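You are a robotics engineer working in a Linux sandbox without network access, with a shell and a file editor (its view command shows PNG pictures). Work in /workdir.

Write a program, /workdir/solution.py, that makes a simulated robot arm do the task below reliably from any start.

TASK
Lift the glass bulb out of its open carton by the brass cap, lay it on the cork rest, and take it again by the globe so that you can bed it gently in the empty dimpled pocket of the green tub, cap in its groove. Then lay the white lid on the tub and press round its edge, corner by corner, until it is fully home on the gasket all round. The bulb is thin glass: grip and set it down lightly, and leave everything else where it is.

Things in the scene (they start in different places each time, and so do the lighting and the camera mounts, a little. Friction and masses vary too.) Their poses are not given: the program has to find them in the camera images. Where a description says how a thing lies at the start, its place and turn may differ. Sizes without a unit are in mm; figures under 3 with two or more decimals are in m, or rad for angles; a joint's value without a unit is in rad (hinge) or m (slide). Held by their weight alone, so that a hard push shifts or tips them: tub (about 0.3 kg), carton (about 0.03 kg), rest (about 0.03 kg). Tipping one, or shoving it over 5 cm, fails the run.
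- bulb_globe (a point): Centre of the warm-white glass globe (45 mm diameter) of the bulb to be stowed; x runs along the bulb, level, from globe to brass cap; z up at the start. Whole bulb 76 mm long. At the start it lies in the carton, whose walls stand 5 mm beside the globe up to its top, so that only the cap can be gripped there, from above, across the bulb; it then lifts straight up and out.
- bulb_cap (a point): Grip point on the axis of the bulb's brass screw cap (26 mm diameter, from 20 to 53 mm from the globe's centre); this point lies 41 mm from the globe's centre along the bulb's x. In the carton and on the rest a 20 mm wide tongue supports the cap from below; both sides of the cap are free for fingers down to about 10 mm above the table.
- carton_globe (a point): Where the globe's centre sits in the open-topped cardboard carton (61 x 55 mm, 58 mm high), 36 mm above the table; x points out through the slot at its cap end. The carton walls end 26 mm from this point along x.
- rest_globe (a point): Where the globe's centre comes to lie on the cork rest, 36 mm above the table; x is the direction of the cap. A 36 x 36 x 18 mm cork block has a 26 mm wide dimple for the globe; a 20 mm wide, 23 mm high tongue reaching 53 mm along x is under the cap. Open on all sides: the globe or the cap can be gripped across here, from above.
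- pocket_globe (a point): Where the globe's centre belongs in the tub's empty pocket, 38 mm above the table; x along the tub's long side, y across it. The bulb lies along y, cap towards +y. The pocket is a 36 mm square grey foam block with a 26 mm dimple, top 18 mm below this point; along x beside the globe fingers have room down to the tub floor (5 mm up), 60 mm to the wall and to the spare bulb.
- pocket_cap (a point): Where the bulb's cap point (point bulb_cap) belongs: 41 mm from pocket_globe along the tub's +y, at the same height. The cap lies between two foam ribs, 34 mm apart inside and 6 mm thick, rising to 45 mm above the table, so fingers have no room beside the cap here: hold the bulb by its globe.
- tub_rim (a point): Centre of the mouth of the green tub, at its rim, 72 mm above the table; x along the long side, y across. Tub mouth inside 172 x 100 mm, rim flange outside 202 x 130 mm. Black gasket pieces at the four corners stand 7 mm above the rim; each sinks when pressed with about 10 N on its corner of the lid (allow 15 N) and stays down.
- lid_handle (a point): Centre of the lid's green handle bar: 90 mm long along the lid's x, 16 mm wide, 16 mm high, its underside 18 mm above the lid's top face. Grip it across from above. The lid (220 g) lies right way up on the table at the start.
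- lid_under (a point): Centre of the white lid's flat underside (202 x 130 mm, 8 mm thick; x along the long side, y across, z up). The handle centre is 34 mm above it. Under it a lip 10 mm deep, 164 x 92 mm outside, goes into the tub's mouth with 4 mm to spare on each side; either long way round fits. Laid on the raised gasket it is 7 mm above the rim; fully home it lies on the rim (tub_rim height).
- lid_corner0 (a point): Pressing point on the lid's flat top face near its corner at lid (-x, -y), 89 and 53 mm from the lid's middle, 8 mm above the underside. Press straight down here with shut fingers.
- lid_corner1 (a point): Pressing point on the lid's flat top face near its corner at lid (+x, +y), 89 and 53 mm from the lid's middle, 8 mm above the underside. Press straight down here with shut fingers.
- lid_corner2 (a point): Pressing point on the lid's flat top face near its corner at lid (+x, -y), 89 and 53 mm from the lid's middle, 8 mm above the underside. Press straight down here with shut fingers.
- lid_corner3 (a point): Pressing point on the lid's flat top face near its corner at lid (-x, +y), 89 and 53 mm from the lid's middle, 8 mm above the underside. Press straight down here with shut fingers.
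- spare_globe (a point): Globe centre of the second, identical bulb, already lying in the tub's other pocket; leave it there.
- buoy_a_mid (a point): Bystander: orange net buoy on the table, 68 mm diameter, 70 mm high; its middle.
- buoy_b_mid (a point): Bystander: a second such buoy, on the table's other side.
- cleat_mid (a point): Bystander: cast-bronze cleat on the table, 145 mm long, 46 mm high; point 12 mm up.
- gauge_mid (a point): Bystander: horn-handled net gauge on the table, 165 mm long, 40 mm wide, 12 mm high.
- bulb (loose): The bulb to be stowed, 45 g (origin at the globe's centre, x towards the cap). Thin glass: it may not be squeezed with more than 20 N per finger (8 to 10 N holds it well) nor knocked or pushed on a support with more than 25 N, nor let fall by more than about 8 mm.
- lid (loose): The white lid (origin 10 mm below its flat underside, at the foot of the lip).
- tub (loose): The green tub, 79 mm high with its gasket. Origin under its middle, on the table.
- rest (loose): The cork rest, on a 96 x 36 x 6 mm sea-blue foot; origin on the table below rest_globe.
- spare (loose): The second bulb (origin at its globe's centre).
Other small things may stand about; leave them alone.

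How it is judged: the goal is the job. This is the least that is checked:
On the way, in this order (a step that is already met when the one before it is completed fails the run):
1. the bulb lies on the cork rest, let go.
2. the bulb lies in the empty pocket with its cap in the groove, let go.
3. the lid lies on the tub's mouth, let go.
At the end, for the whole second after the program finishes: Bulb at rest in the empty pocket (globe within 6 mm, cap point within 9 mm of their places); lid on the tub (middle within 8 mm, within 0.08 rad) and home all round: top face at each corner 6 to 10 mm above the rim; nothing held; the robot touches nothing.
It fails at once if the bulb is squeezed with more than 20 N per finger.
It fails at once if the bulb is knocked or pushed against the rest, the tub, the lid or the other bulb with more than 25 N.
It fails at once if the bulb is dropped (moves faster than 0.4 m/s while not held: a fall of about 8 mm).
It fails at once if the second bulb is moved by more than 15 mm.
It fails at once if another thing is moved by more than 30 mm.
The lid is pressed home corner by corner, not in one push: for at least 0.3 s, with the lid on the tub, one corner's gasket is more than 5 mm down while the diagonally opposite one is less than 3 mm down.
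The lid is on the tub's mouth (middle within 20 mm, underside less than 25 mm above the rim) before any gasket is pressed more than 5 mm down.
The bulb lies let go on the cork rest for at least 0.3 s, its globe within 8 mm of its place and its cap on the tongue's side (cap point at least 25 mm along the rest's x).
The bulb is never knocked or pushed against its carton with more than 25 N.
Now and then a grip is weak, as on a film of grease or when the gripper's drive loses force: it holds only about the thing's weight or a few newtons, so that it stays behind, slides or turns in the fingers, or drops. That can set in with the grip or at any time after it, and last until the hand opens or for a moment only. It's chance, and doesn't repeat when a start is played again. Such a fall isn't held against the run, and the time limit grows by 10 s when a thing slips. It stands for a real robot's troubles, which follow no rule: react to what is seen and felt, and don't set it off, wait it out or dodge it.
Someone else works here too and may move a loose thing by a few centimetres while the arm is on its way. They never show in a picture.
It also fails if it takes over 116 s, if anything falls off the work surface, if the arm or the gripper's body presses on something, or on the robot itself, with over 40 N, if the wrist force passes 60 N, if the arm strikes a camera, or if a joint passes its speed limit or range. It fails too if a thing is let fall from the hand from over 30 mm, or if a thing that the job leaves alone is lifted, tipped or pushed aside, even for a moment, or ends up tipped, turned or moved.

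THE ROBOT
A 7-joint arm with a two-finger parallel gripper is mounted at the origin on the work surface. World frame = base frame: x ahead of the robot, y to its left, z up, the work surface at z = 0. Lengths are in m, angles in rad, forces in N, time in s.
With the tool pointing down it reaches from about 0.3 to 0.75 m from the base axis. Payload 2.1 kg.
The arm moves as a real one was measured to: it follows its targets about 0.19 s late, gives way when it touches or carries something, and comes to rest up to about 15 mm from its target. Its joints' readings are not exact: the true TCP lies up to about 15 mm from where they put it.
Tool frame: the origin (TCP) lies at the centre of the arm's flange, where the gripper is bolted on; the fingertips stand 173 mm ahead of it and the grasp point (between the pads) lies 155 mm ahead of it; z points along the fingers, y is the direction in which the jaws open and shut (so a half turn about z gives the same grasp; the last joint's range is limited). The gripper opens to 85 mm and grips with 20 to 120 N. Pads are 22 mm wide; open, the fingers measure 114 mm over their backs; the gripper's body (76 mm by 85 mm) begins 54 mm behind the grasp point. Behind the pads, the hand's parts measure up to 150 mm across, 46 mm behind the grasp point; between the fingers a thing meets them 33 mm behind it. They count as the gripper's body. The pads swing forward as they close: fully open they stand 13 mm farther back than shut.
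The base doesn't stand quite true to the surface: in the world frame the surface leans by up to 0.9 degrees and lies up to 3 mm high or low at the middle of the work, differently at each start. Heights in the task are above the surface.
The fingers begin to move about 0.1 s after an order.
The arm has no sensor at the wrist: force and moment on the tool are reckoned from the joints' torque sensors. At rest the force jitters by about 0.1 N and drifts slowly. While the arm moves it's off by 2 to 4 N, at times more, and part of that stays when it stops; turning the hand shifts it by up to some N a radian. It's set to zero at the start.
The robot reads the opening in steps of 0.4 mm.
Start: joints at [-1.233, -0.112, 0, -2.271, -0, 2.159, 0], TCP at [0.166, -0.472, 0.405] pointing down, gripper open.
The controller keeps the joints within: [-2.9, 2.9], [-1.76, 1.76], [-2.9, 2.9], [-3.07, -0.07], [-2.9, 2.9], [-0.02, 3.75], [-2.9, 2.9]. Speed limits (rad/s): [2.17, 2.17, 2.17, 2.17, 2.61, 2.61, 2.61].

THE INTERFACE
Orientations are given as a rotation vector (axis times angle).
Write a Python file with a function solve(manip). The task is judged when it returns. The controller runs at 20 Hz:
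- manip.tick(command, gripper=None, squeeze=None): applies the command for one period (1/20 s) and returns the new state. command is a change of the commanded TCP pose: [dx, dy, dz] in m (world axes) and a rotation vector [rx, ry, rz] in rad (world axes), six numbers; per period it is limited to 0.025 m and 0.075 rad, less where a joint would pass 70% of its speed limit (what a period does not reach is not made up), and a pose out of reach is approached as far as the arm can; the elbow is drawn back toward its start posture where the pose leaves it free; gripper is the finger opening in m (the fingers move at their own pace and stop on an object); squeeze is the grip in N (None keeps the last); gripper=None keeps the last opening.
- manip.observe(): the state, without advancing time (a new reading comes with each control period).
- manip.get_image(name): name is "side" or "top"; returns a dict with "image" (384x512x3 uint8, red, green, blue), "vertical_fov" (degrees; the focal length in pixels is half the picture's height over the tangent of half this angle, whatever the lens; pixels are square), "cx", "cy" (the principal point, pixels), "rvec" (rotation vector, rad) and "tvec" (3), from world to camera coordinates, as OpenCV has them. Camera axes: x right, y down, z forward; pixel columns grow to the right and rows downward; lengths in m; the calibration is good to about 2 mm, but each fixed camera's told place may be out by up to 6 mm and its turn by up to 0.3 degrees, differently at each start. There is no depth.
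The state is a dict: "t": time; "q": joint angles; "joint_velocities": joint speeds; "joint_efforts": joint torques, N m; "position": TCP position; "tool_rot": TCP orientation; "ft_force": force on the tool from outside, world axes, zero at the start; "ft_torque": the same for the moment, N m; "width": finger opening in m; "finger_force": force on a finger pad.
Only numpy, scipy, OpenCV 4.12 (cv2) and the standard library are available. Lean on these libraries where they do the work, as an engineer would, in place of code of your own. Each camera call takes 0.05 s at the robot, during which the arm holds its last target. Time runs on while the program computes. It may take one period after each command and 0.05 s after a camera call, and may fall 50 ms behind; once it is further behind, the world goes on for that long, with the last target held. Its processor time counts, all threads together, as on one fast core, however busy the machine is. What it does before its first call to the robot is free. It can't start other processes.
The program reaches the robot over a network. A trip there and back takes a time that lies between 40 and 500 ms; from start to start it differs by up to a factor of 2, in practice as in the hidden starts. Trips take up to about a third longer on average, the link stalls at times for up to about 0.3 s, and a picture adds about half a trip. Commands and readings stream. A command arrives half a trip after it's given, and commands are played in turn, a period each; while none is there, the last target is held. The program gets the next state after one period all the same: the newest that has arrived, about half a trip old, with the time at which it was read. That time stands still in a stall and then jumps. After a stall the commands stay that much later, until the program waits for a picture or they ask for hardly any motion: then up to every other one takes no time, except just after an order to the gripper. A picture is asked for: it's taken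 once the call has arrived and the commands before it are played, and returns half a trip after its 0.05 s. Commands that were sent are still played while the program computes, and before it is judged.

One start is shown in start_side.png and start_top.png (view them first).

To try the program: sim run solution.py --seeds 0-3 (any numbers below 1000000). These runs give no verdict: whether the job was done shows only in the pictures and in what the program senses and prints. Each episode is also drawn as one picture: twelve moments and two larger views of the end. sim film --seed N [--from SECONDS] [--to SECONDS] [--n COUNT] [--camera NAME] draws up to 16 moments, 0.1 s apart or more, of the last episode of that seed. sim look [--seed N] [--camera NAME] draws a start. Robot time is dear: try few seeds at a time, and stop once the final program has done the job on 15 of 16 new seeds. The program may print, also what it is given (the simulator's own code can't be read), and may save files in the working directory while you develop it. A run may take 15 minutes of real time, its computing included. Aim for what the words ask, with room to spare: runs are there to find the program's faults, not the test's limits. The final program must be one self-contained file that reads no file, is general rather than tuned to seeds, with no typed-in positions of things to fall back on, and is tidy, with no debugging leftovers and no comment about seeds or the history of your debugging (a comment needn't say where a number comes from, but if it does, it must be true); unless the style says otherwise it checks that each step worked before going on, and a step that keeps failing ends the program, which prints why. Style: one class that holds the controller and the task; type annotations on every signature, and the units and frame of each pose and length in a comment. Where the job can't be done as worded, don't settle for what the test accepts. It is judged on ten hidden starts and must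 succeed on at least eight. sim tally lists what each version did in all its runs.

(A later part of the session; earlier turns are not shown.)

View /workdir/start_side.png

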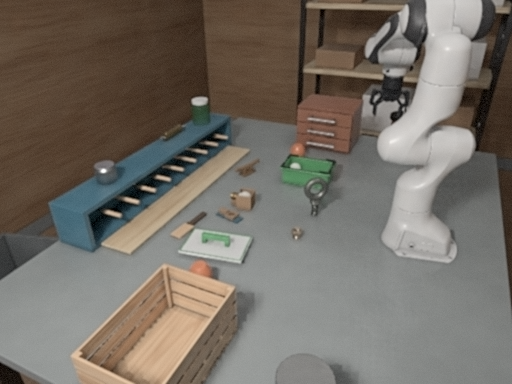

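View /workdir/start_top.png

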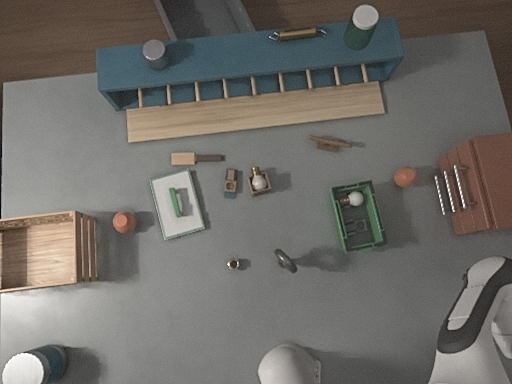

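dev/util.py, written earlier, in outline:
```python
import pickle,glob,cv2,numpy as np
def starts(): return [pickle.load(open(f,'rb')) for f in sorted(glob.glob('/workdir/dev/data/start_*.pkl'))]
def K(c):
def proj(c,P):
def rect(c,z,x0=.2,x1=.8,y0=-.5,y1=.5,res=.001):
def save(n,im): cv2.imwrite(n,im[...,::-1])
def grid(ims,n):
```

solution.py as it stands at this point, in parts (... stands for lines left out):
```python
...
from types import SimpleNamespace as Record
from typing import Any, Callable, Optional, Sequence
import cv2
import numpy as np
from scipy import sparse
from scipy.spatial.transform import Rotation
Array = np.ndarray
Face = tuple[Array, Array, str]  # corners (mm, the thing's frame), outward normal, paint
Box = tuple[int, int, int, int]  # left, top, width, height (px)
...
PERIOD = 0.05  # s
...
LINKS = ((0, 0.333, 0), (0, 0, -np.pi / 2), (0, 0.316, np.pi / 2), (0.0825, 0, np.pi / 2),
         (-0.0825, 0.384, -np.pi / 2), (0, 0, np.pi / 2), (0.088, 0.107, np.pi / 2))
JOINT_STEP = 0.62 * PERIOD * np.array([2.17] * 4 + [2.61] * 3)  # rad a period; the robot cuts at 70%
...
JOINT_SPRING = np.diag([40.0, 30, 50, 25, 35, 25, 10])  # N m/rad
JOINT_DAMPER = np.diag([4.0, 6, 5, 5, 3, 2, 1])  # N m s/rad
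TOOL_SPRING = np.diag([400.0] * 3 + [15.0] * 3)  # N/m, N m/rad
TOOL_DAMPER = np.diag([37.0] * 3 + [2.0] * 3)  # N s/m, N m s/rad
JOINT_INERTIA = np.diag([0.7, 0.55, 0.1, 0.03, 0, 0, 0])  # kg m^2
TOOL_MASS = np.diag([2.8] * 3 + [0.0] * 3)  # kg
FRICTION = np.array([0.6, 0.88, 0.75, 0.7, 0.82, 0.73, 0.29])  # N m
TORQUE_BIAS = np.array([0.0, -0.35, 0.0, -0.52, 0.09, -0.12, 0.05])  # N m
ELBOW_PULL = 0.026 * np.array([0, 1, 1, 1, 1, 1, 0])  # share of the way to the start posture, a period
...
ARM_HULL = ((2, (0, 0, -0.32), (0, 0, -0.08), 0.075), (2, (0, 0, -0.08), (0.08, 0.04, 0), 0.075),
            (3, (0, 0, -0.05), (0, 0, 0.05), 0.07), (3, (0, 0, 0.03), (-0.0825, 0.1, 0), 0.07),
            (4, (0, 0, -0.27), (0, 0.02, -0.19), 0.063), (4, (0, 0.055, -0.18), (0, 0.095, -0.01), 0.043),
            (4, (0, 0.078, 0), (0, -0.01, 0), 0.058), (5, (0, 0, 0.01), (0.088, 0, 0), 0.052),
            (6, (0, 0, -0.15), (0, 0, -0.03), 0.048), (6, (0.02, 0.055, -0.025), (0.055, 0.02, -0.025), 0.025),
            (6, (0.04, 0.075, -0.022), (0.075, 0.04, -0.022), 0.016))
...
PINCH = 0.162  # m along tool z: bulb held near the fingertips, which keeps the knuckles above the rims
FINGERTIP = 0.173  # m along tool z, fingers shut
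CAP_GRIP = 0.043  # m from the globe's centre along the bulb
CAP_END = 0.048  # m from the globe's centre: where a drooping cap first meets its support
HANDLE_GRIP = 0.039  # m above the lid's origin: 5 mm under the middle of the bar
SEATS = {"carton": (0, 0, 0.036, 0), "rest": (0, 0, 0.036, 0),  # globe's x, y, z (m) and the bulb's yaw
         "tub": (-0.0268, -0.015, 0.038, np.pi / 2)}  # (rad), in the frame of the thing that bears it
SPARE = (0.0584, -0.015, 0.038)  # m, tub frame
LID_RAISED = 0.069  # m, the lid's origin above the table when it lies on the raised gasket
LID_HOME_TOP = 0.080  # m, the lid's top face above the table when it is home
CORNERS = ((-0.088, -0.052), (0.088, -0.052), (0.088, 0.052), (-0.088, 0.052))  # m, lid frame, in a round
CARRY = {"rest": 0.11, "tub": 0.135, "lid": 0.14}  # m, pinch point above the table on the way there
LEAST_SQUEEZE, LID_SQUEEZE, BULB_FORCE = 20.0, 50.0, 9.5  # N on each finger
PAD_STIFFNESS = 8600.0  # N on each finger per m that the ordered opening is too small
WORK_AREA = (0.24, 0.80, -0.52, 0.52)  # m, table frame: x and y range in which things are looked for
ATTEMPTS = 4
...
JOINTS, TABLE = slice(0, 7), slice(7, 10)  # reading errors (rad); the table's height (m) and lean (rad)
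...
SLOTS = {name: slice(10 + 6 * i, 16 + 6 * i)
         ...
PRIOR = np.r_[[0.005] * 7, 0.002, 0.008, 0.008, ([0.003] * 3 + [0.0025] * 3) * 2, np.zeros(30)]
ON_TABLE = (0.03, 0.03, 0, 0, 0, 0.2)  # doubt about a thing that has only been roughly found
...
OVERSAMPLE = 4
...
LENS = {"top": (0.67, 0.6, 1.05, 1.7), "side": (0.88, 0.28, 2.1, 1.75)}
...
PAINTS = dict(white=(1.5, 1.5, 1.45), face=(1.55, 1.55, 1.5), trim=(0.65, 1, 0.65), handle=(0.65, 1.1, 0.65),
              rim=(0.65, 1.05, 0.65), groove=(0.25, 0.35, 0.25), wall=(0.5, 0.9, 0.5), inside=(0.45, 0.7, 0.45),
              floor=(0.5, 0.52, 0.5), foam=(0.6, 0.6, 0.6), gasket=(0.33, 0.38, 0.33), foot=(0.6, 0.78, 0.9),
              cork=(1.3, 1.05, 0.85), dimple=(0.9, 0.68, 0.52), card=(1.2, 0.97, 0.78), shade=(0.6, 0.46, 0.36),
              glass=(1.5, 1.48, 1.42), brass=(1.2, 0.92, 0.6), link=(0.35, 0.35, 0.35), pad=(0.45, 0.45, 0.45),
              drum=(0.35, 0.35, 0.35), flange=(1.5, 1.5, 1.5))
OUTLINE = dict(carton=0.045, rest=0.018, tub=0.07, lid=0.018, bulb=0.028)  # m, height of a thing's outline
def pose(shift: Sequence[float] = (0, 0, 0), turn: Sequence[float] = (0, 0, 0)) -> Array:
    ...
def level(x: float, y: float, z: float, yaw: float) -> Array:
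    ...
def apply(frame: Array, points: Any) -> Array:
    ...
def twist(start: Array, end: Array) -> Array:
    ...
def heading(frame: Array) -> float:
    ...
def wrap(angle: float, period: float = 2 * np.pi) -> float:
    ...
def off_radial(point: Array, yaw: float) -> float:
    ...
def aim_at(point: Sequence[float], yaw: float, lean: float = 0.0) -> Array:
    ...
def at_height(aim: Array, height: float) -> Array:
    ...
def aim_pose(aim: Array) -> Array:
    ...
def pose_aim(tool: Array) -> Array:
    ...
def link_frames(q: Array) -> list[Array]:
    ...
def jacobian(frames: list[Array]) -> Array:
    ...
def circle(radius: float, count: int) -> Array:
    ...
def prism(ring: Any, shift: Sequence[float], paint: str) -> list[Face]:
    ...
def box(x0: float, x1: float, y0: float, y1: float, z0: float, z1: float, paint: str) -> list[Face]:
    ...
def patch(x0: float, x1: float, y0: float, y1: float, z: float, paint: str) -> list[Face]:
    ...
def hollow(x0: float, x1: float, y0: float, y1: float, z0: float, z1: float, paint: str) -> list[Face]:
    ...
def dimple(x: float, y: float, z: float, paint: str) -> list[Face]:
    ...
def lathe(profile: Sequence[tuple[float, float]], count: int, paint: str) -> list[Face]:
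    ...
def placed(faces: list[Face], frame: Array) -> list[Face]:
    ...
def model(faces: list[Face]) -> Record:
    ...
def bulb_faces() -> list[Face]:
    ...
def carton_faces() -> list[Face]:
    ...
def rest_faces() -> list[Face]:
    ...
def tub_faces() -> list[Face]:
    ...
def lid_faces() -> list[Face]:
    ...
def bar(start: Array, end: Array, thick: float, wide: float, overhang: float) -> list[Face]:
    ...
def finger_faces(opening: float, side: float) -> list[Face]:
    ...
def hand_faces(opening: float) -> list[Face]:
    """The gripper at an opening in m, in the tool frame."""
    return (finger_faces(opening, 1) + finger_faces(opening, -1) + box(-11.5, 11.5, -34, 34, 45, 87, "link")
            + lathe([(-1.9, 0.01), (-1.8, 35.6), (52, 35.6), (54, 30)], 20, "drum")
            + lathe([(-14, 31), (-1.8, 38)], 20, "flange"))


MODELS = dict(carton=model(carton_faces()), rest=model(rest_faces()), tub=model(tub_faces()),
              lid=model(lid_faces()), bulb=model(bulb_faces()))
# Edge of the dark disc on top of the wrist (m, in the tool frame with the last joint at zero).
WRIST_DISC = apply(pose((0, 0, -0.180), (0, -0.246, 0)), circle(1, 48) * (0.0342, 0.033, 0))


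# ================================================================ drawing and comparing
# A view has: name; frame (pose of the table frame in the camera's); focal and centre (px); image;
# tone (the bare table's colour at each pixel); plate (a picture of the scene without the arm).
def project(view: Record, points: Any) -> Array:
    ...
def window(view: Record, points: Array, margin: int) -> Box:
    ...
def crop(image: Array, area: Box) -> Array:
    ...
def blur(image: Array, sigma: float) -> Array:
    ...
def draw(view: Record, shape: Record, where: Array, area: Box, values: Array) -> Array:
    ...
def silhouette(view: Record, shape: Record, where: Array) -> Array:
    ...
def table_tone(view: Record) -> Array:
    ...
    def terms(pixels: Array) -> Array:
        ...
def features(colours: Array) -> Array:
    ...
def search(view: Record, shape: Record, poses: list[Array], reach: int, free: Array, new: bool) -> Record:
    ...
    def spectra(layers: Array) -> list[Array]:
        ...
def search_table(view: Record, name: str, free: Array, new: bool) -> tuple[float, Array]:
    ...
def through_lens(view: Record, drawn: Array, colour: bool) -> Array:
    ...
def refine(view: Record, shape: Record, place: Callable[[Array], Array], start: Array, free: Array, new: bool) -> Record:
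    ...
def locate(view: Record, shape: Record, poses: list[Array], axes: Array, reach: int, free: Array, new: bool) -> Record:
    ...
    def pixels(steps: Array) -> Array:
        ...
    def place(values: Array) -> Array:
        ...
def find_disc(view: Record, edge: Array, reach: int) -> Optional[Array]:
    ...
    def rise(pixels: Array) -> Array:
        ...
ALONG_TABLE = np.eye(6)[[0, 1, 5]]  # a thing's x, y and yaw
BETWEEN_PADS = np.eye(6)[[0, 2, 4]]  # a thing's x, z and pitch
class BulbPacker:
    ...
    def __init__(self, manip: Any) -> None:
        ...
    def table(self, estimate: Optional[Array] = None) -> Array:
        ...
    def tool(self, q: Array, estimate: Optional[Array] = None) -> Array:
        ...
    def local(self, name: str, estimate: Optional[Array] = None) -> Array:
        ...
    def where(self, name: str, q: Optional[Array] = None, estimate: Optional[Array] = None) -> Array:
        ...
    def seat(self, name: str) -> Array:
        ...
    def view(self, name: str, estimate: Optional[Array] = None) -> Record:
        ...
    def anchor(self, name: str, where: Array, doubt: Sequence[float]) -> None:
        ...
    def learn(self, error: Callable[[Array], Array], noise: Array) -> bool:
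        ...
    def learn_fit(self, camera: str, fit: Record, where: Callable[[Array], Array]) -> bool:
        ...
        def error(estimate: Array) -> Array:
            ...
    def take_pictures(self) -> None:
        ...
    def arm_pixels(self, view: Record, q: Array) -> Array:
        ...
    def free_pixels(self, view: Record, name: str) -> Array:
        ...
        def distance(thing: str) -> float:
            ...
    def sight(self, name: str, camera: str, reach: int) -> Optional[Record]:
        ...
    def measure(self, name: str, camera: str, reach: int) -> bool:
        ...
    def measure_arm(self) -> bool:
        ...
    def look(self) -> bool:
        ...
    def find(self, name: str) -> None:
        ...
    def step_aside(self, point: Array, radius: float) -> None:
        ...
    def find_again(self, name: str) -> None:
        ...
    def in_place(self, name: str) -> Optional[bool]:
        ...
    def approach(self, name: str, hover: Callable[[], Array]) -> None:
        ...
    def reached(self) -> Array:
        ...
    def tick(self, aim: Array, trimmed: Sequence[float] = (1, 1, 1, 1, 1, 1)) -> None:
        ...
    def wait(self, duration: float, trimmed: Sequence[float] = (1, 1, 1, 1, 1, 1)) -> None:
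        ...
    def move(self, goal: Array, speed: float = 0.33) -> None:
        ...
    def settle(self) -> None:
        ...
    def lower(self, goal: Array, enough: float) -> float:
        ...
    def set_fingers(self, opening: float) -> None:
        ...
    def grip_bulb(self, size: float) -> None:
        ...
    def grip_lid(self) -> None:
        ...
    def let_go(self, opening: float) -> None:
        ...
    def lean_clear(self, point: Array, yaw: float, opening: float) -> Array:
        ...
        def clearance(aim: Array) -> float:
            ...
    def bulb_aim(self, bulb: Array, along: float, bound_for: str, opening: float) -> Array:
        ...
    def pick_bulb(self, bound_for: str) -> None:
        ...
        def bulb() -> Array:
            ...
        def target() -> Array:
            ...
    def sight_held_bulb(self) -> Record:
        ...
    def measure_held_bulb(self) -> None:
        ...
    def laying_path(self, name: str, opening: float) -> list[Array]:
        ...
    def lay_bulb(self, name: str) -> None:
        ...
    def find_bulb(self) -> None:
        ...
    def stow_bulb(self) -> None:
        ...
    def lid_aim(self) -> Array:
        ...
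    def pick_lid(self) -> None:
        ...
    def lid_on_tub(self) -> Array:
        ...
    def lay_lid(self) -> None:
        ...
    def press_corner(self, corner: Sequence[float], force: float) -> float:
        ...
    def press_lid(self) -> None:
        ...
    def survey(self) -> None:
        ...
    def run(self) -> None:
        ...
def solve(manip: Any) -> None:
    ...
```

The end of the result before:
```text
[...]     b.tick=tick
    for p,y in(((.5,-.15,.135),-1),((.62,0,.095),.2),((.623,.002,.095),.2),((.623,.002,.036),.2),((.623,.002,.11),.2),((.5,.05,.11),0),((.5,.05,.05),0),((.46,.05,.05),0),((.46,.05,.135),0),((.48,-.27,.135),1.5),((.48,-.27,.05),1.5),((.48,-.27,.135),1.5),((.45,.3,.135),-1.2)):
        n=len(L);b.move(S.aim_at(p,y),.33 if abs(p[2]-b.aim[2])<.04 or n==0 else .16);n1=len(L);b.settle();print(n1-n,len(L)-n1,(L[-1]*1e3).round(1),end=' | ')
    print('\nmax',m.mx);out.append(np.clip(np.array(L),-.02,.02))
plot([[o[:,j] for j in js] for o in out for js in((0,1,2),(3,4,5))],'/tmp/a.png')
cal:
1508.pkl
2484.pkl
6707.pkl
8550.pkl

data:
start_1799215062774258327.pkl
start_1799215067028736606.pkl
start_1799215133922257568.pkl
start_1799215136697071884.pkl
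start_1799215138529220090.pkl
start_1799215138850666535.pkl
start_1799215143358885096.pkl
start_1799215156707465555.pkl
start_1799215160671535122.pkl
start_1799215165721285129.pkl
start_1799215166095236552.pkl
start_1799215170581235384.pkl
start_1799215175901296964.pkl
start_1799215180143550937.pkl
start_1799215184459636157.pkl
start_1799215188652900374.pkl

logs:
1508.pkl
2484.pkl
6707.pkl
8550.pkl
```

```bash
cd /workdir && sed -n 262,302p solution.py; cat dev/vis.py | sed -n 1,214p | grep -n "def hand" -A25
```

```text
    faces += placed(bulb_faces(), level(*(1000 * np.array(SPARE)), np.pi / 2))
    faces += box(-89, 89, -53, 53, 0, 68.6, "wall")[2:] + box(-101, 101, -65, 65, 68.6, 72, "rim")[2:]
    for s in (-1, 1):
        faces += patch(s * 86, s * 101, -65, 65, 72, "rim") + patch(-101, 101, s * 50, s * 65, 72, "rim")
    for s in (-1, 1):
        faces += patch(-54, 54, s * 56, s * 60, 72, "groove") + patch(s * 92, s * 96, -18, 18, 72, "groove")
    for s, t in ((-1, -1), (-1, 1), (1, -1), (1, 1)):
        faces += box(s * 58.8, s * 97.8, t * 53.4, t * 61.8, 72, 79, "gasket")
        faces += box(s * 89.4, s * 97.8, t * 22.8, t * 61.8, 72, 79, "gasket")
    return faces


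def lid_faces() -> list[Face]:
    return (box(-82, 82, -46, 46, 0, 10, "white")[2:] + box(-101, 101, -65, 65, 10, 18, "white")
            + patch(-100, 100, -64, 64, 18, "trim") + patch(-94.4, 94.4, -58.4, 58.4, 18, "face")
            + box(-45, -29, -9, 9, 18, 36, "handle") + box(29, 45, -9, 9, 18, 36, "handle")
            + box(-45, 45, -8, 8, 36, 52, "handle"))


def bar(start: Array, end: Array, thick: float, wide: float, overhang: float) -> list[Face]:
    """A finger link between two (y, z) points of the tool frame."""
    along = (end - start) / np.linalg.norm(end - start)
    side = np.array([-along[1], along[0]]) * thick / 2
    start, end = start - along * overhang, end + along * overhang
    return prism([(-wide / 2, *p) for p in (start + side, end + side, end - side, start - side)], (wide, 0, 0), "link")


def finger_faces(opening: float, side: float) -> list[Face]:
    """The finger on one side (sign of tool y) at an opening in m, in the tool frame: a parallel linkage."""
    inner, outer = np.array([13.2, 71.7]), np.array([30.6, 65.7])
    swing = np.arcsin((500 * opening - 5.7) / 57.5)
    knuckle = inner + 57.5 * np.array([np.sin(swing), np.cos(swing)])
    crank = outer + 32.1 * np.array([np.cos(0.508 - swing), np.sin(0.508 - swing)])
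    heel = knuckle + (18, -6.5)
    finger = (bar(outer, crank, 6, 18, 0) + bar(crank, heel, 11, 22, -2) + bar(inner, knuckle, 10.5, 31, -4)
              + bar(knuckle, heel, 15, 22, 3.3)
              + box(-11, 11, knuckle[0] - 7.5, knuckle[0] + 2, knuckle[1] - 1, knuckle[1] + 44.5, "pad"))
    return finger if side > 0 else placed(finger, pose(turn=(0, 0, np.pi)))


def hand_faces(opening: float) -> list[Face]:
168:def hand(p,width):
169-    y=width*500-5.7;z=np.sqrt(57.5**2-y**2);j=np.array([13.2+y,71.7+z]);ang=np.arctan2(37,44)-np.arctan2(y,z)
170-    k=np.array([30.6+32.1*np.cos(ang-.191),65.7+32.1*np.sin(ang-.191)]);o=j+(18,-6.5)
171-    f=[]
172-    for part in (bar((30.6,65.7),k,p['dt'],p['dx'],'link',p['de']),bar(k,o,p['ct'],p['cx'],'link',p['ce']),bar((13.2,71.7),j,p['st'],p['sx'],'link',p['se']),bar(j,o,p['ft'],p['fx'],'link',p['fe']),box(-11,11,j[0]-7.5,j[0]+p['pb'],j[1]+p['p0'],j[1]+44.5,'pad')):
173-        f+=part+moved(part,pose(r=(0,0,np.pi)))
174-    f+=box(-p['bx'],p['bx'],-p['by'],p['by'],45,p['bz'],'link')
175-    f+=lathe([(p['z0'],p['r']),(p['z1'],p['r']),(p['z2'],p['r2'])],'drum',20)+lathe([(p['z0']-.1,.01),(p['z0'],p['r'])],'drum',20)
176-    return f+lathe([(-14,p['wr2']),(p['z0'],p['wr'])],'flange',20)
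177-def disc(p):
178-    return moved(prism(circle(1,28)*(p['a'],p['b'],0),(0,0,.1),'disc')[:1],pose((p['x'],0,-p['h']),(0,p['t']/100,0)))
179-P['hand']=dict(dt=12,dx=10,de=5,ct=11,cx=10,ce=5,st=11,sx=18,se=5,ft=12,fx=13,fe=5,pb=7,p0=0,bx=18,by=38,bz=84,z0=3,z1=52,z2=62,r=37.5,r2=28,wr=33,wr2=40)
180-P['disc']=dict(a=38,b=38,x=0,h=187,t=0)
181-def shift_search(shape,cam,T,colours,n,free=None):
182-    roi=window(cam,apply(T,shape.points),3);u0,v0,w,h=roi
183-    m=blur((raster(shape,cam,T,roi)@np.array([(0,0,0,0)]+[(*colours[p],1) for p in shape.of],np.float32)).reshape(h,w,4),.8)
184-    im=cv2.getRectSubPix(cam.image,(w+2*n,h+2*n),(u0+(w-1)/2,v0+(h-1)/2)).astype(np.float32)
185-    tone=np.median(cam.image[130:270:3,130:400:3],(0,1));t=(m[...,:3]+1-m[...,3:])
186-    wt=np.clip(3*blur(m[...,3].copy(),1),0,1)
187-    S=cv2.matchTemplate(feat(im/tone),feat(t),cv2.TM_SQDIFF,mask=np.sqrt(wt))
188-    v,_,(j,i),_=cv2.minMaxLoc(S);return np.array([j-n,i-n]),v/wt.sum()
189-COL.update(pad=(.4,.4,.4),link=(.3,.3,.3),drum=(.3,.3,.3),flange=(1.4,1.4,1.4),disc=(.4,.4,.4))
190-def across(cam,T):
191-    R=cam.T[:3,:3];d=apply(cam.T,T[:3,3])[2]/cam.f
192-    return lambda x: pose(R[:2].T@x[:2]*d)@T@pose(r=T[:3,:3].T@R[2]*(x[2] if len(x)>2 else 0))
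193-
```

```bash
cd /workdir/dev && cat > c4.py <<'EOF'
import sys;sys.path.insert(0,'/workdir')
import solution as S, numpy as np, pickle, cv2
from util import save,grid
cv2.setNumThreads(1)
np.set_printoptions(precision=2,suppress=True,linewidth=250)
P=dict(dt=6,dx=18,de=0,ct=11,cx=22,ce=-2,st=10.5,sx=31,se=-4,ft=15,fx=22,fe=3.3,pb=2,p0=-1,p1=44.5,bx=11.5,by=34,bz=90,z0=-6,z1=46,z2=50,r=35.6,r2=30,wr=38,wr2=31,wz=-18,dz=0)
def hand(p,opening):
    inner, outer = np.array([13.2, 71.7+p['dz']]), np.array([30.6, 65.7+p['dz']])
    swing = np.arcsin((500 * opening - 5.7) / 57.5)
    k = inner + 57.5 * np.array([np.sin(swing), np.cos(swing)])
    crank = outer + 32.1 * np.array([np.cos(0.508 - swing), np.sin(0.508 - swing)])
    heel = k + (18, -6.5)
    f = (S.bar(outer, crank, p['dt'], p['dx'], p['de']) + S.bar(crank, heel, p['ct'], p['cx'], p['ce']) + S.bar(inner, k, p['st'], p['sx'], p['se'])
              + S.bar(k, heel, p['ft'], p['fx'], p['fe']) + S.box(-11, 11, k[0] - 7.5, k[0] + p['pb'], k[1] +p['p0'], k[1] + p['p1']-p['dz'], "pad"))
    return S.model(f+S.placed(f,S.pose(turn=(0,0,np.pi)))+S.box(-p['bx'],p['bx'],-p['by'],p['by'],40,p['bz'],'link')
      +S.lathe([(p['z0']-.1,.01),(p['z0'],p['r']),(p['z1'],p['r']),(p['z2'],p['r2'])],20,'drum')+S.lathe([(p['wz'],p['wr2']),(p['z0'],p['wr'])],20,'flange'))
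runs=pickle.load(open('meas3.pkl','rb'));V=[]
for R in runs:
    b=S.BulbPacker.__new__(S.BulbPacker);b.anchors=R.anchors;b.pictures=R.pictures;b.estimate=R.x
    for cam,q,fit,w,v,free in R.hand:
        if cam=='side' and fit.ly<.2:
            v.frame=b.view(cam).frame;V.append((v,b.tool(q),w))
print(len(V))
names=[n for n in P if n not in('wz',)];x=np.array([P[n] for n in names],float);x0=x.copy()
def lin(v,T,w,shapes):
    sh=shapes[0];area=S.window(v,S.apply(T,sh.points),7)
    image,plate=(cv2.cvtColor(S.crop(l,area),cv2.COLOR_RGB2YCrCb)*np.float32([1,2,2]) for l in(v.image,v.plate))
    drawn=S.draw(v,sh,T,area,sh.shading);solid=S.blur(drawn[...,::4].sum(2),.8);free=np.ones_like(solid);used=np.flatnonzero(solid>.004)
    around=np.dstack([image-plate,free])*(solid<.04)[...,None];around=S.blur(around,1.3)+.01*S.blur(around,4)+1e-5*around.mean((0,1));behind=plate+around[...,:3]/(around[...,3:]+1e-12)
    contrast=(image-behind).reshape(-1,3)[used];bands=(slice(0,1),slice(1,3));terms=[S.through_lens(v,drawn,c)[used] for c in(False,True)]
    own=[contrast[:,b]+t[:,::4].sum(1,keepdims=True)*behind.reshape(-1,3)[used,b] for t,b in zip(terms,bands)];weight=free
    for _ in range(3):
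        W=[t.T*weight.ravel()[used] for t in terms];sol=[np.linalg.inv(a@t+.02*np.eye(len(a)))@a for a,t in zip(W,terms)]
        paints=[s@o for s,o in zip(sol,own)];mis=np.hstack([o-t@p for o,t,p in zip(own,terms,paints)]);en=np.zeros(free.shape,np.float32);en.flat[used]=(mis**2).sum(1)
        scale=max(64.,3*float(np.median(en.flat[used])));weight=1/(1+S.blur(en,.7)/scale)
    D=lambda s:S.draw(v,s,T,area,np.float32(np.c_[s.shading@np.hstack(paints),s.colours[:,3]]))
    ch=np.stack([D(a)-D(b) for a,b in zip(shapes[1::2],shapes[2::2])],-1);ch=(ch[:,:,:3]-ch[:,:,3:]*behind[...,None])/2
    sl=[S.through_lens(v,ch[:,:,b].reshape(*free.shape,-1),b.start>0)[used] for b in bands]
    J=np.hstack([s-t@(so@s) for s,t,so in zip(sl,terms,sol)]).reshape(-1,len(names));pull=J.T*np.repeat(weight.ravel()[used],3)/scale
    return pull@J,pull@mis.ravel(),1-en.sum()/(contrast**2).sum()
for it in range(7):
    H=np.eye(len(x))*2;g=-(x-x0)/1.5*2;ex=[];cache={}
    for v,T,w in V:
        k=round(w*1000)
        if k not in cache: cache[k]=[hand({**P,**dict(zip(names,y))},w) for y in [x]+[x+s*1.5*e for e in np.eye(len(x)) for s in(1,-1)]]
        h,gg,e=lin(v,T,w,cache[k]);H+=h;g+=gg;ex.append(e)
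    x+=np.clip(1.4*np.linalg.solve(H,g),-2,2)*1.5
    print('%.4f'%np.mean(ex),','.join('%s=%.1f'%a for a in zip(names,x)),flush=True)
EOF
OMP_NUM_THREADS=1 timeout 1500 python c4.py
```

```text
75
0.9091 dt=4.5,dx=15.9,de=2.6,ct=9.9,cx=20.4,ce=-1.1,st=9.1,sx=30.4,se=-4.8,ft=12.0,fx=19.1,fe=2.4,pb=1.1,p0=0.6,p1=41.5,bx=10.4,by=34.3,bz=92.8,z0=-7.3,z1=46.0,z2=47.3,r=35.5,r2=31.5,wr=38.2,wr2=28.3,dz=-0.5
0.9264 dt=4.3,dx=14.4,de=2.8,ct=9.7,cx=20.3,ce=0.3,st=8.8,sx=29.9,se=-6.3,ft=9.0,fx=18.1,fe=2.4,pb=0.7,p0=1.8,p1=40.4,bx=9.9,by=34.5,bz=95.1,z0=-7.8,z1=44.5,z2=46.6,r=35.6,r2=31.4,wr=38.6,wr2=26.4,dz=-0.5
0.9282 dt=4.9,dx=11.9,de=0.8,ct=9.6,cx=20.4,ce=1.2,st=8.9,sx=29.2,se=-6.3,ft=8.2,fx=17.8,fe=1.5,pb=0.7,p0=2.4,p1=40.1,bx=9.6,by=34.6,bz=96.4,z0=-8.1,z1=44.0,z2=45.4,r=35.6,r2=31.6,wr=39.1,wr2=24.8,dz=-0.5
0.9292 dt=4.4,dx=10.9,de=1.5,ct=9.3,cx=20.6,ce=1.2,st=9.1,sx=28.6,se=-6.1,ft=8.2,fx=17.3,fe=1.0,pb=0.7,p0=2.7,p1=40.1,bx=9.5,by=34.7,bz=96.7,z0=-8.4,z1=43.2,z2=45.2,r=35.7,r2=31.2,wr=39.5,wr2=23.8,dz=-0.5
0.9286 dt=4.6,dx=9.4,de=1.0,ct=9.1,cx=20.7,ce=1.3,st=9.1,sx=28.2,se=-5.9,ft=8.5,fx=16.8,fe=1.2,pb=0.7,p0=2.9,p1=40.0,bx=9.4,by=34.8,bz=96.8,z0=-8.6,z1=42.9,z2=45.0,r=35.7,r2=30.8,wr=39.8,wr2=23.2,dz=-0.5
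0.9287 dt=4.6,dx=8.8,de=0.7,ct=9.2,cx=20.7,ce=1.3,st=9.2,sx=27.7,se=-5.7,ft=8.5,fx=16.9,fe=1.1,pb=0.7,p0=3.1,p1=40.0,bx=9.4,by=34.9,bz=96.9,z0=-8.7,z1=42.5,z2=45.3,r=35.7,r2=29.7,wr=40.1,wr2=22.6,dz=-0.5
0.9277 dt=4.5,dx=8.7,de=0.1,ct=9.1,cx=20.8,ce=1.3,st=9.3,sx=27.2,se=-5.3,ft=8.7,fx=16.7,fe=1.0,pb=0.8,p0=3.3,p1=40.0,bx=9.3,by=34.9,bz=96.9,z0=-8.8,z1=42.5,z2=45.1,r=35.8,r2=29.5,wr=40.3,wr2=22.1,dz=-0.6
```

```bash
cd /workdir && python - <<'EOF'
s=open('solution.py').read()
a=s.index('    finger = (bar(outer, crank');b=s.index('    return finger if side')
s=s[:a]+'''    finger = (bar(outer, crank, 4.5, 11, 1.5) + bar(crank, heel, 9.3, 20.6, 1.2) + bar(inner, knuckle, 9.1, 28.6, -6)
              + bar(knuckle, heel, 8.3, 17.3, 1)
              + box(-11, 11, knuckle[0] - 7.5, knuckle[0] + 0.7, knuckle[1] + 2.2, knuckle[1] + 40.1, "pad"))
'''+s[b:]
a=s.index('    return (finger_faces(opening, 1)');b=s.index('MODELS = ')
s=s[:a]+'''    return (finger_faces(opening, 1) + finger_faces(opening, -1) + box(-9.5, 9.5, -34.7, 34.7, 40, 96.7, "link")
            + lathe([(-8.5, 0.01), (-8.4, 35.7), (43.2, 35.7), (45.2, 31.2)], 20, "drum")
            + lathe([(-18, 24), (-8.4, 39.5)], 20, "flange"))


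'''+s[b:]
s=s.replace("pose((0, 0, -0.180), (0, -0.246, 0))","pose((0.0024, 0.0041, -0.1774), (0, -0.246, 0))")
open('solution.py','w').write(s)
EOF
cd dev; export OMP_NUM_THREADS=1; python c1.py && python c2.py n v
```

```text
cal/1508.pkl 8 14 ['s', 't', 't', 't', 's', 's', 's', 's', 's', 's', 's', 's']
cal/2484.pkl 8 12 ['s', 't', 't', 't', 's', 's', 's', 's', 's', 's']
cal/6707.pkl 8 10 ['s', 't', 't', 't', 's', 's', 's', 's', 's', 's', 's']
cal/8550.pkl 8 10 ['s', 't', 't', 't', 's', 's', 's', 's', 's', 's']
probe2_1799215716250096901.pkl 8 13 ['s', 's', 's', 's', 's', 's', 's', 's', 't', 's', 's', 's', 's']
probe2_1799215718538354542.pkl 8 13 ['s', 's', 's', 's', 's', 's', 's', 's', 't', 's', 's', 's', 's']
probe2_1799215721405848289.pkl 8 13 ['s', 's', 's', 's', 's', 's', 's', 's', 't', 's', 's', 's', 's']
probe2_1799215721850198247.pkl 8 13 ['s', 's', 's', 's', 's', 's', 's', 's', 't', 's', 's', 's', 's']
disc xyz, hand z side, top [-0.49 -0.11 -0.11  0.09  0.89  0.    0.    0.    0.    0.    0.    0.    0.    0.    0.    0.    0.    0.    0.  ] +- [ 0.36  0.33  0.29  0.41  0.59 10.   10.   10.   10.   10.   10.   10.   10.   10.   10.   10.   10.   10.   10.  ]
cost 348.1662629402357
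cal/1508.p [  0.43  -0.19   2.57  -8.45   5.57 -13.11  -1.58   0.2   -5.35   4.16   3.33   1.04  -1.07  -3.76   0.24  -2.78   3.47  -6.02   2.1    5.08   2.05   2.3 ] touch [ 0.11  0.19 -0.1 ] disc [0.23 0.12]
   obj [('tt', -0.0, 0.1), ('lt', -0.0, -0.1), ('ct', -0.1, -0.1), ('rt', -0.0, 0.1), ('ts', 0.1, -0.2), ('ls', 0.0, 0.2), ('cs', 0.2, 0.1), ('rs', 0.0, -0.2)]
   hand [('s', -0.2, 0.1), ('t', 0.7, -0.1), ('t', -0.2, -0.2), ('t', -0.3, -0.6), ('s', 0.1, 0.1), ('s', 0.2, 0.1), ('s', -0.1, -0.0), ('s', 0.2, 0.0), ('s', -0.0, 0.1), ('s', 0.1, 0.0), ('s', 0.1, -0.1), ('s', -0.1, -0.1)]
cal/2484.p [-7.89  2.99  8.88 -8.98  4.79 -7.5  -0.69  1.72  9.22 -0.04  1.66  0.61  3.3  -1.3  -1.16 -2.43  0.09 -2.37 -2.3   3.56  0.87  1.76] touch [-0.22  0.15 -0.01] disc [0.15 0.13]
   obj [('tt', -0.0, 0.1), ('lt', -0.2, 0.0), ('ct', -0.0, -0.1), ('rt', -0.1, 0.1), ('ts', 0.0, -0.2), ('ls', 0.3, -0.0), ('cs', -0.0, 0.3), ('rs', 0.1, -0.2)]
   hand [('s', -0.1, -0.1), ('t', 0.2, 0.0), ('t', 0.0, -0.1), ('t', -0.2, -0.2), ('s', -0.0, 0.0), ('s', 0.1, -0.0), ('s', -0.0, -0.1), ('s', 0.1, -0.1), ('s', 0.1, 0.1), ('s', 0.1, -0.1)]
cal/6707.p [-1.07  1.53  2.32 -6.88  6.81 -9.74 -0.71 -0.68 12.31  2.52  0.91 -1.71 -4.19 -0.08 -0.79 -2.72  0.47  0.49  1.46  0.68  2.28  1.09] touch [-0.01] disc [0.16 0.12]
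   obj [('tt', -0.1, -0.1), ('lt', 0.1, 0.0), ('ct', -0.0, 0.0), ('rt', 0.2, 0.1), ('ts', 0.1, 0.2), ('ls', -0.2, -0.1), ('cs', 0.1, -0.1), ('rs', -0.9, -0.5)]
   hand [('s', -0.1, -0.1), ('t', 0.4, 0.3), ('t', -0.2, -0.1), ('t', -0.1, -1.1), ('s', 0.1, 0.2), ('s', -0.1, -0.0), ('s', 0.0, 0.1), ('s', 0.8, 0.1), ('s', 0.4, 0.2), ('s', -0.6, -0.1), ('s', 0.1, -0.1)]
cal/8550.p [ 5.18  0.17 -4.71 -9.21  2.45 -5.15 -0.7   3.17  3.12  5.97  1.67 -2.26  0.19 -1.16 -1.31  3.42  2.9   0.39  2.41 -0.18 -1.28 -0.34] touch [-0.08  0.21  0.04] disc [0.28 0.09]
   obj [('tt', -0.0, 0.0), ('lt', 0.1, -0.0), ('ct', 0.4, 0.1), ('rt', -0.0, -0.0), ('ts', 0.1, -0.1), ('ls', -0.1, 0.0), ('cs', -0.8, 0.1), ('rs', 0.0, 0.0)]
   hand [('s', -0.2, 0.1), ('t', 0.3, -0.1), ('t', -0.2, -0.3), ('t', -0.1, -0.1), ('s', 0.3, 0.0), ('s', 0.0, -0.1), ('s', 0.2, -0.1), ('s', 0.1, 0.1), ('s', -0.4, 0.1), ('s', 0.1, -0.0)]
probe2_179 [-2.03  6.5   2.2  -9.01  1.5   2.09 -0.79  1.28  0.69  0.38  0.26 -4.24 -1.95 -0.64  1.31 -2.55 -0.88 -0.98 -1.81  2.08  0.95  1.35] touch [] disc [0.07 0.07]
   obj [('tt', -0.0, -0.0), ('lt', 0.0, 0.1), ('ct', 0.1, 0.0), ('rt', -0.1, 0.0), ('ts', 0.0, 0.1), ('ls', -0.0, -0.1), ('cs', -0.1, -0.0), ('rs', 0.1, -0.1)]
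   hand [('s', 0.0, -0.1), ('s', 0.3, -0.0), ('s', 0.2, -0.0), ('s', -0.1, -0.0), ('s', 1.0, -1.8), ('s', -0.1, -0.0), ('s', -0.0, 0.1), ('s', -0.1, 0.1), ('t', 0.3, -0.4), ('s', -0.1, 0.0), ('s', -0.1, -0.1), ('s', 0.2, -0.0), ('s', 0.0, 0.1)]
probe2_179 [ 0.15  4.81  3.18 -6.99  2.51  5.45 -0.75 -0.02 -0.51  1.9   1.19 -3.76 -2.93  1.07  2.89 -2.33 -1.43 -0.51 -1.22  0.92 -0.74  2.08] touch [] disc [0.09 0.1 ]
   obj [('tt', -0.0, -0.0), ('lt', 0.1, -0.1), ('ct', -0.1, -0.0), ('rt', -0.1, 0.0), ('ts', 0.0, 0.0), ('ls', -0.1, 0.2), ('cs', 0.2, 0.1), ('rs', 0.2, 0.0)]
   hand [('s', 0.3, 0.3), ('s', -0.3, -0.1), ('s', 0.2, 0.0), ('s', 0.2, -0.0), ('s', -0.1, 0.4), ('s', -0.1, 0.1), ('s', -0.0, 0.1), ('s', 0.1, 0.2), ('t', 0.2, -1.5), ('s', -0.4, -0.1), ('s', 0.1, -0.2), ('s', -0.2, -0.2), ('s', 0.2, -0.1)]
probe2_179 [-2.97  4.26  5.37 -4.46  1.78  2.49 -0.83 -0.42  2.78 -7.57  0.02  0.56  2.85  0.99 -3.17  0.69  1.79 -0.84  1.15 -1.59  0.11  0.7 ] touch [] disc [0.09 0.07]
   obj [('tt', 0.1, -0.1), ('lt', -0.0, 0.1), ('ct', -0.1, 0.1), ('rt', -0.0, 0.1), ('ts', -0.1, 0.2), ('ls', 0.1, -0.1), ('cs', 0.1, -0.2), ('rs', 0.3, -1.0)]
   hand [('s', 0.2, 0.4), ('s', -0.1, 0.1), ('s', 0.1, 0.0), ('s', -0.1, 0.0), ('s', 0.9, -1.6), ('s', -0.2, 0.1), ('s', 0.0, -0.1), ('s', 0.1, -0.1), ('t', 1.4, -2.9), ('s', -0.3, 0.0), ('s', 0.1, -0.2), ('s', 0.1, 0.0), ('s', 0.0, 0.0)]
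probe2_179 [-2.7   4.31  4.51 -4.06  8.48 -0.12 -1.94  0.65  9.78 -1.99  0.04  1.94  2.22  0.12  0.88 -0.14  1.31  0.38 -0.66  1.29  1.91 -1.83] touch [] disc [0.14 0.1 ]
   obj [('tt', -0.0, -0.0), ('lt', 0.1, -0.0), ('ct', 0.1, -0.0), ('rt', -0.1, 0.1), ('ts', 0.0, 0.0), ('ls', -0.1, 0.0), ('cs', -0.1, 0.1), ('rs', 0.1, -0.2)]
   hand [('s', 0.0, -0.2), ('s', -0.1, -0.0), ('s', 0.2, 0.0), ('s', 0.1, 0.0), ('s', 0.3, -0.3), ('s', -0.1, -0.0), ('s', 0.1, 0.1), ('s', 0.0, -0.1), ('t', 0.5, -1.0), ('s', -0.3, 0.1), ('s', 0.1, -0.1), ('s', -0.2, 0.0), ('s', -0.0, 0.0)]
```

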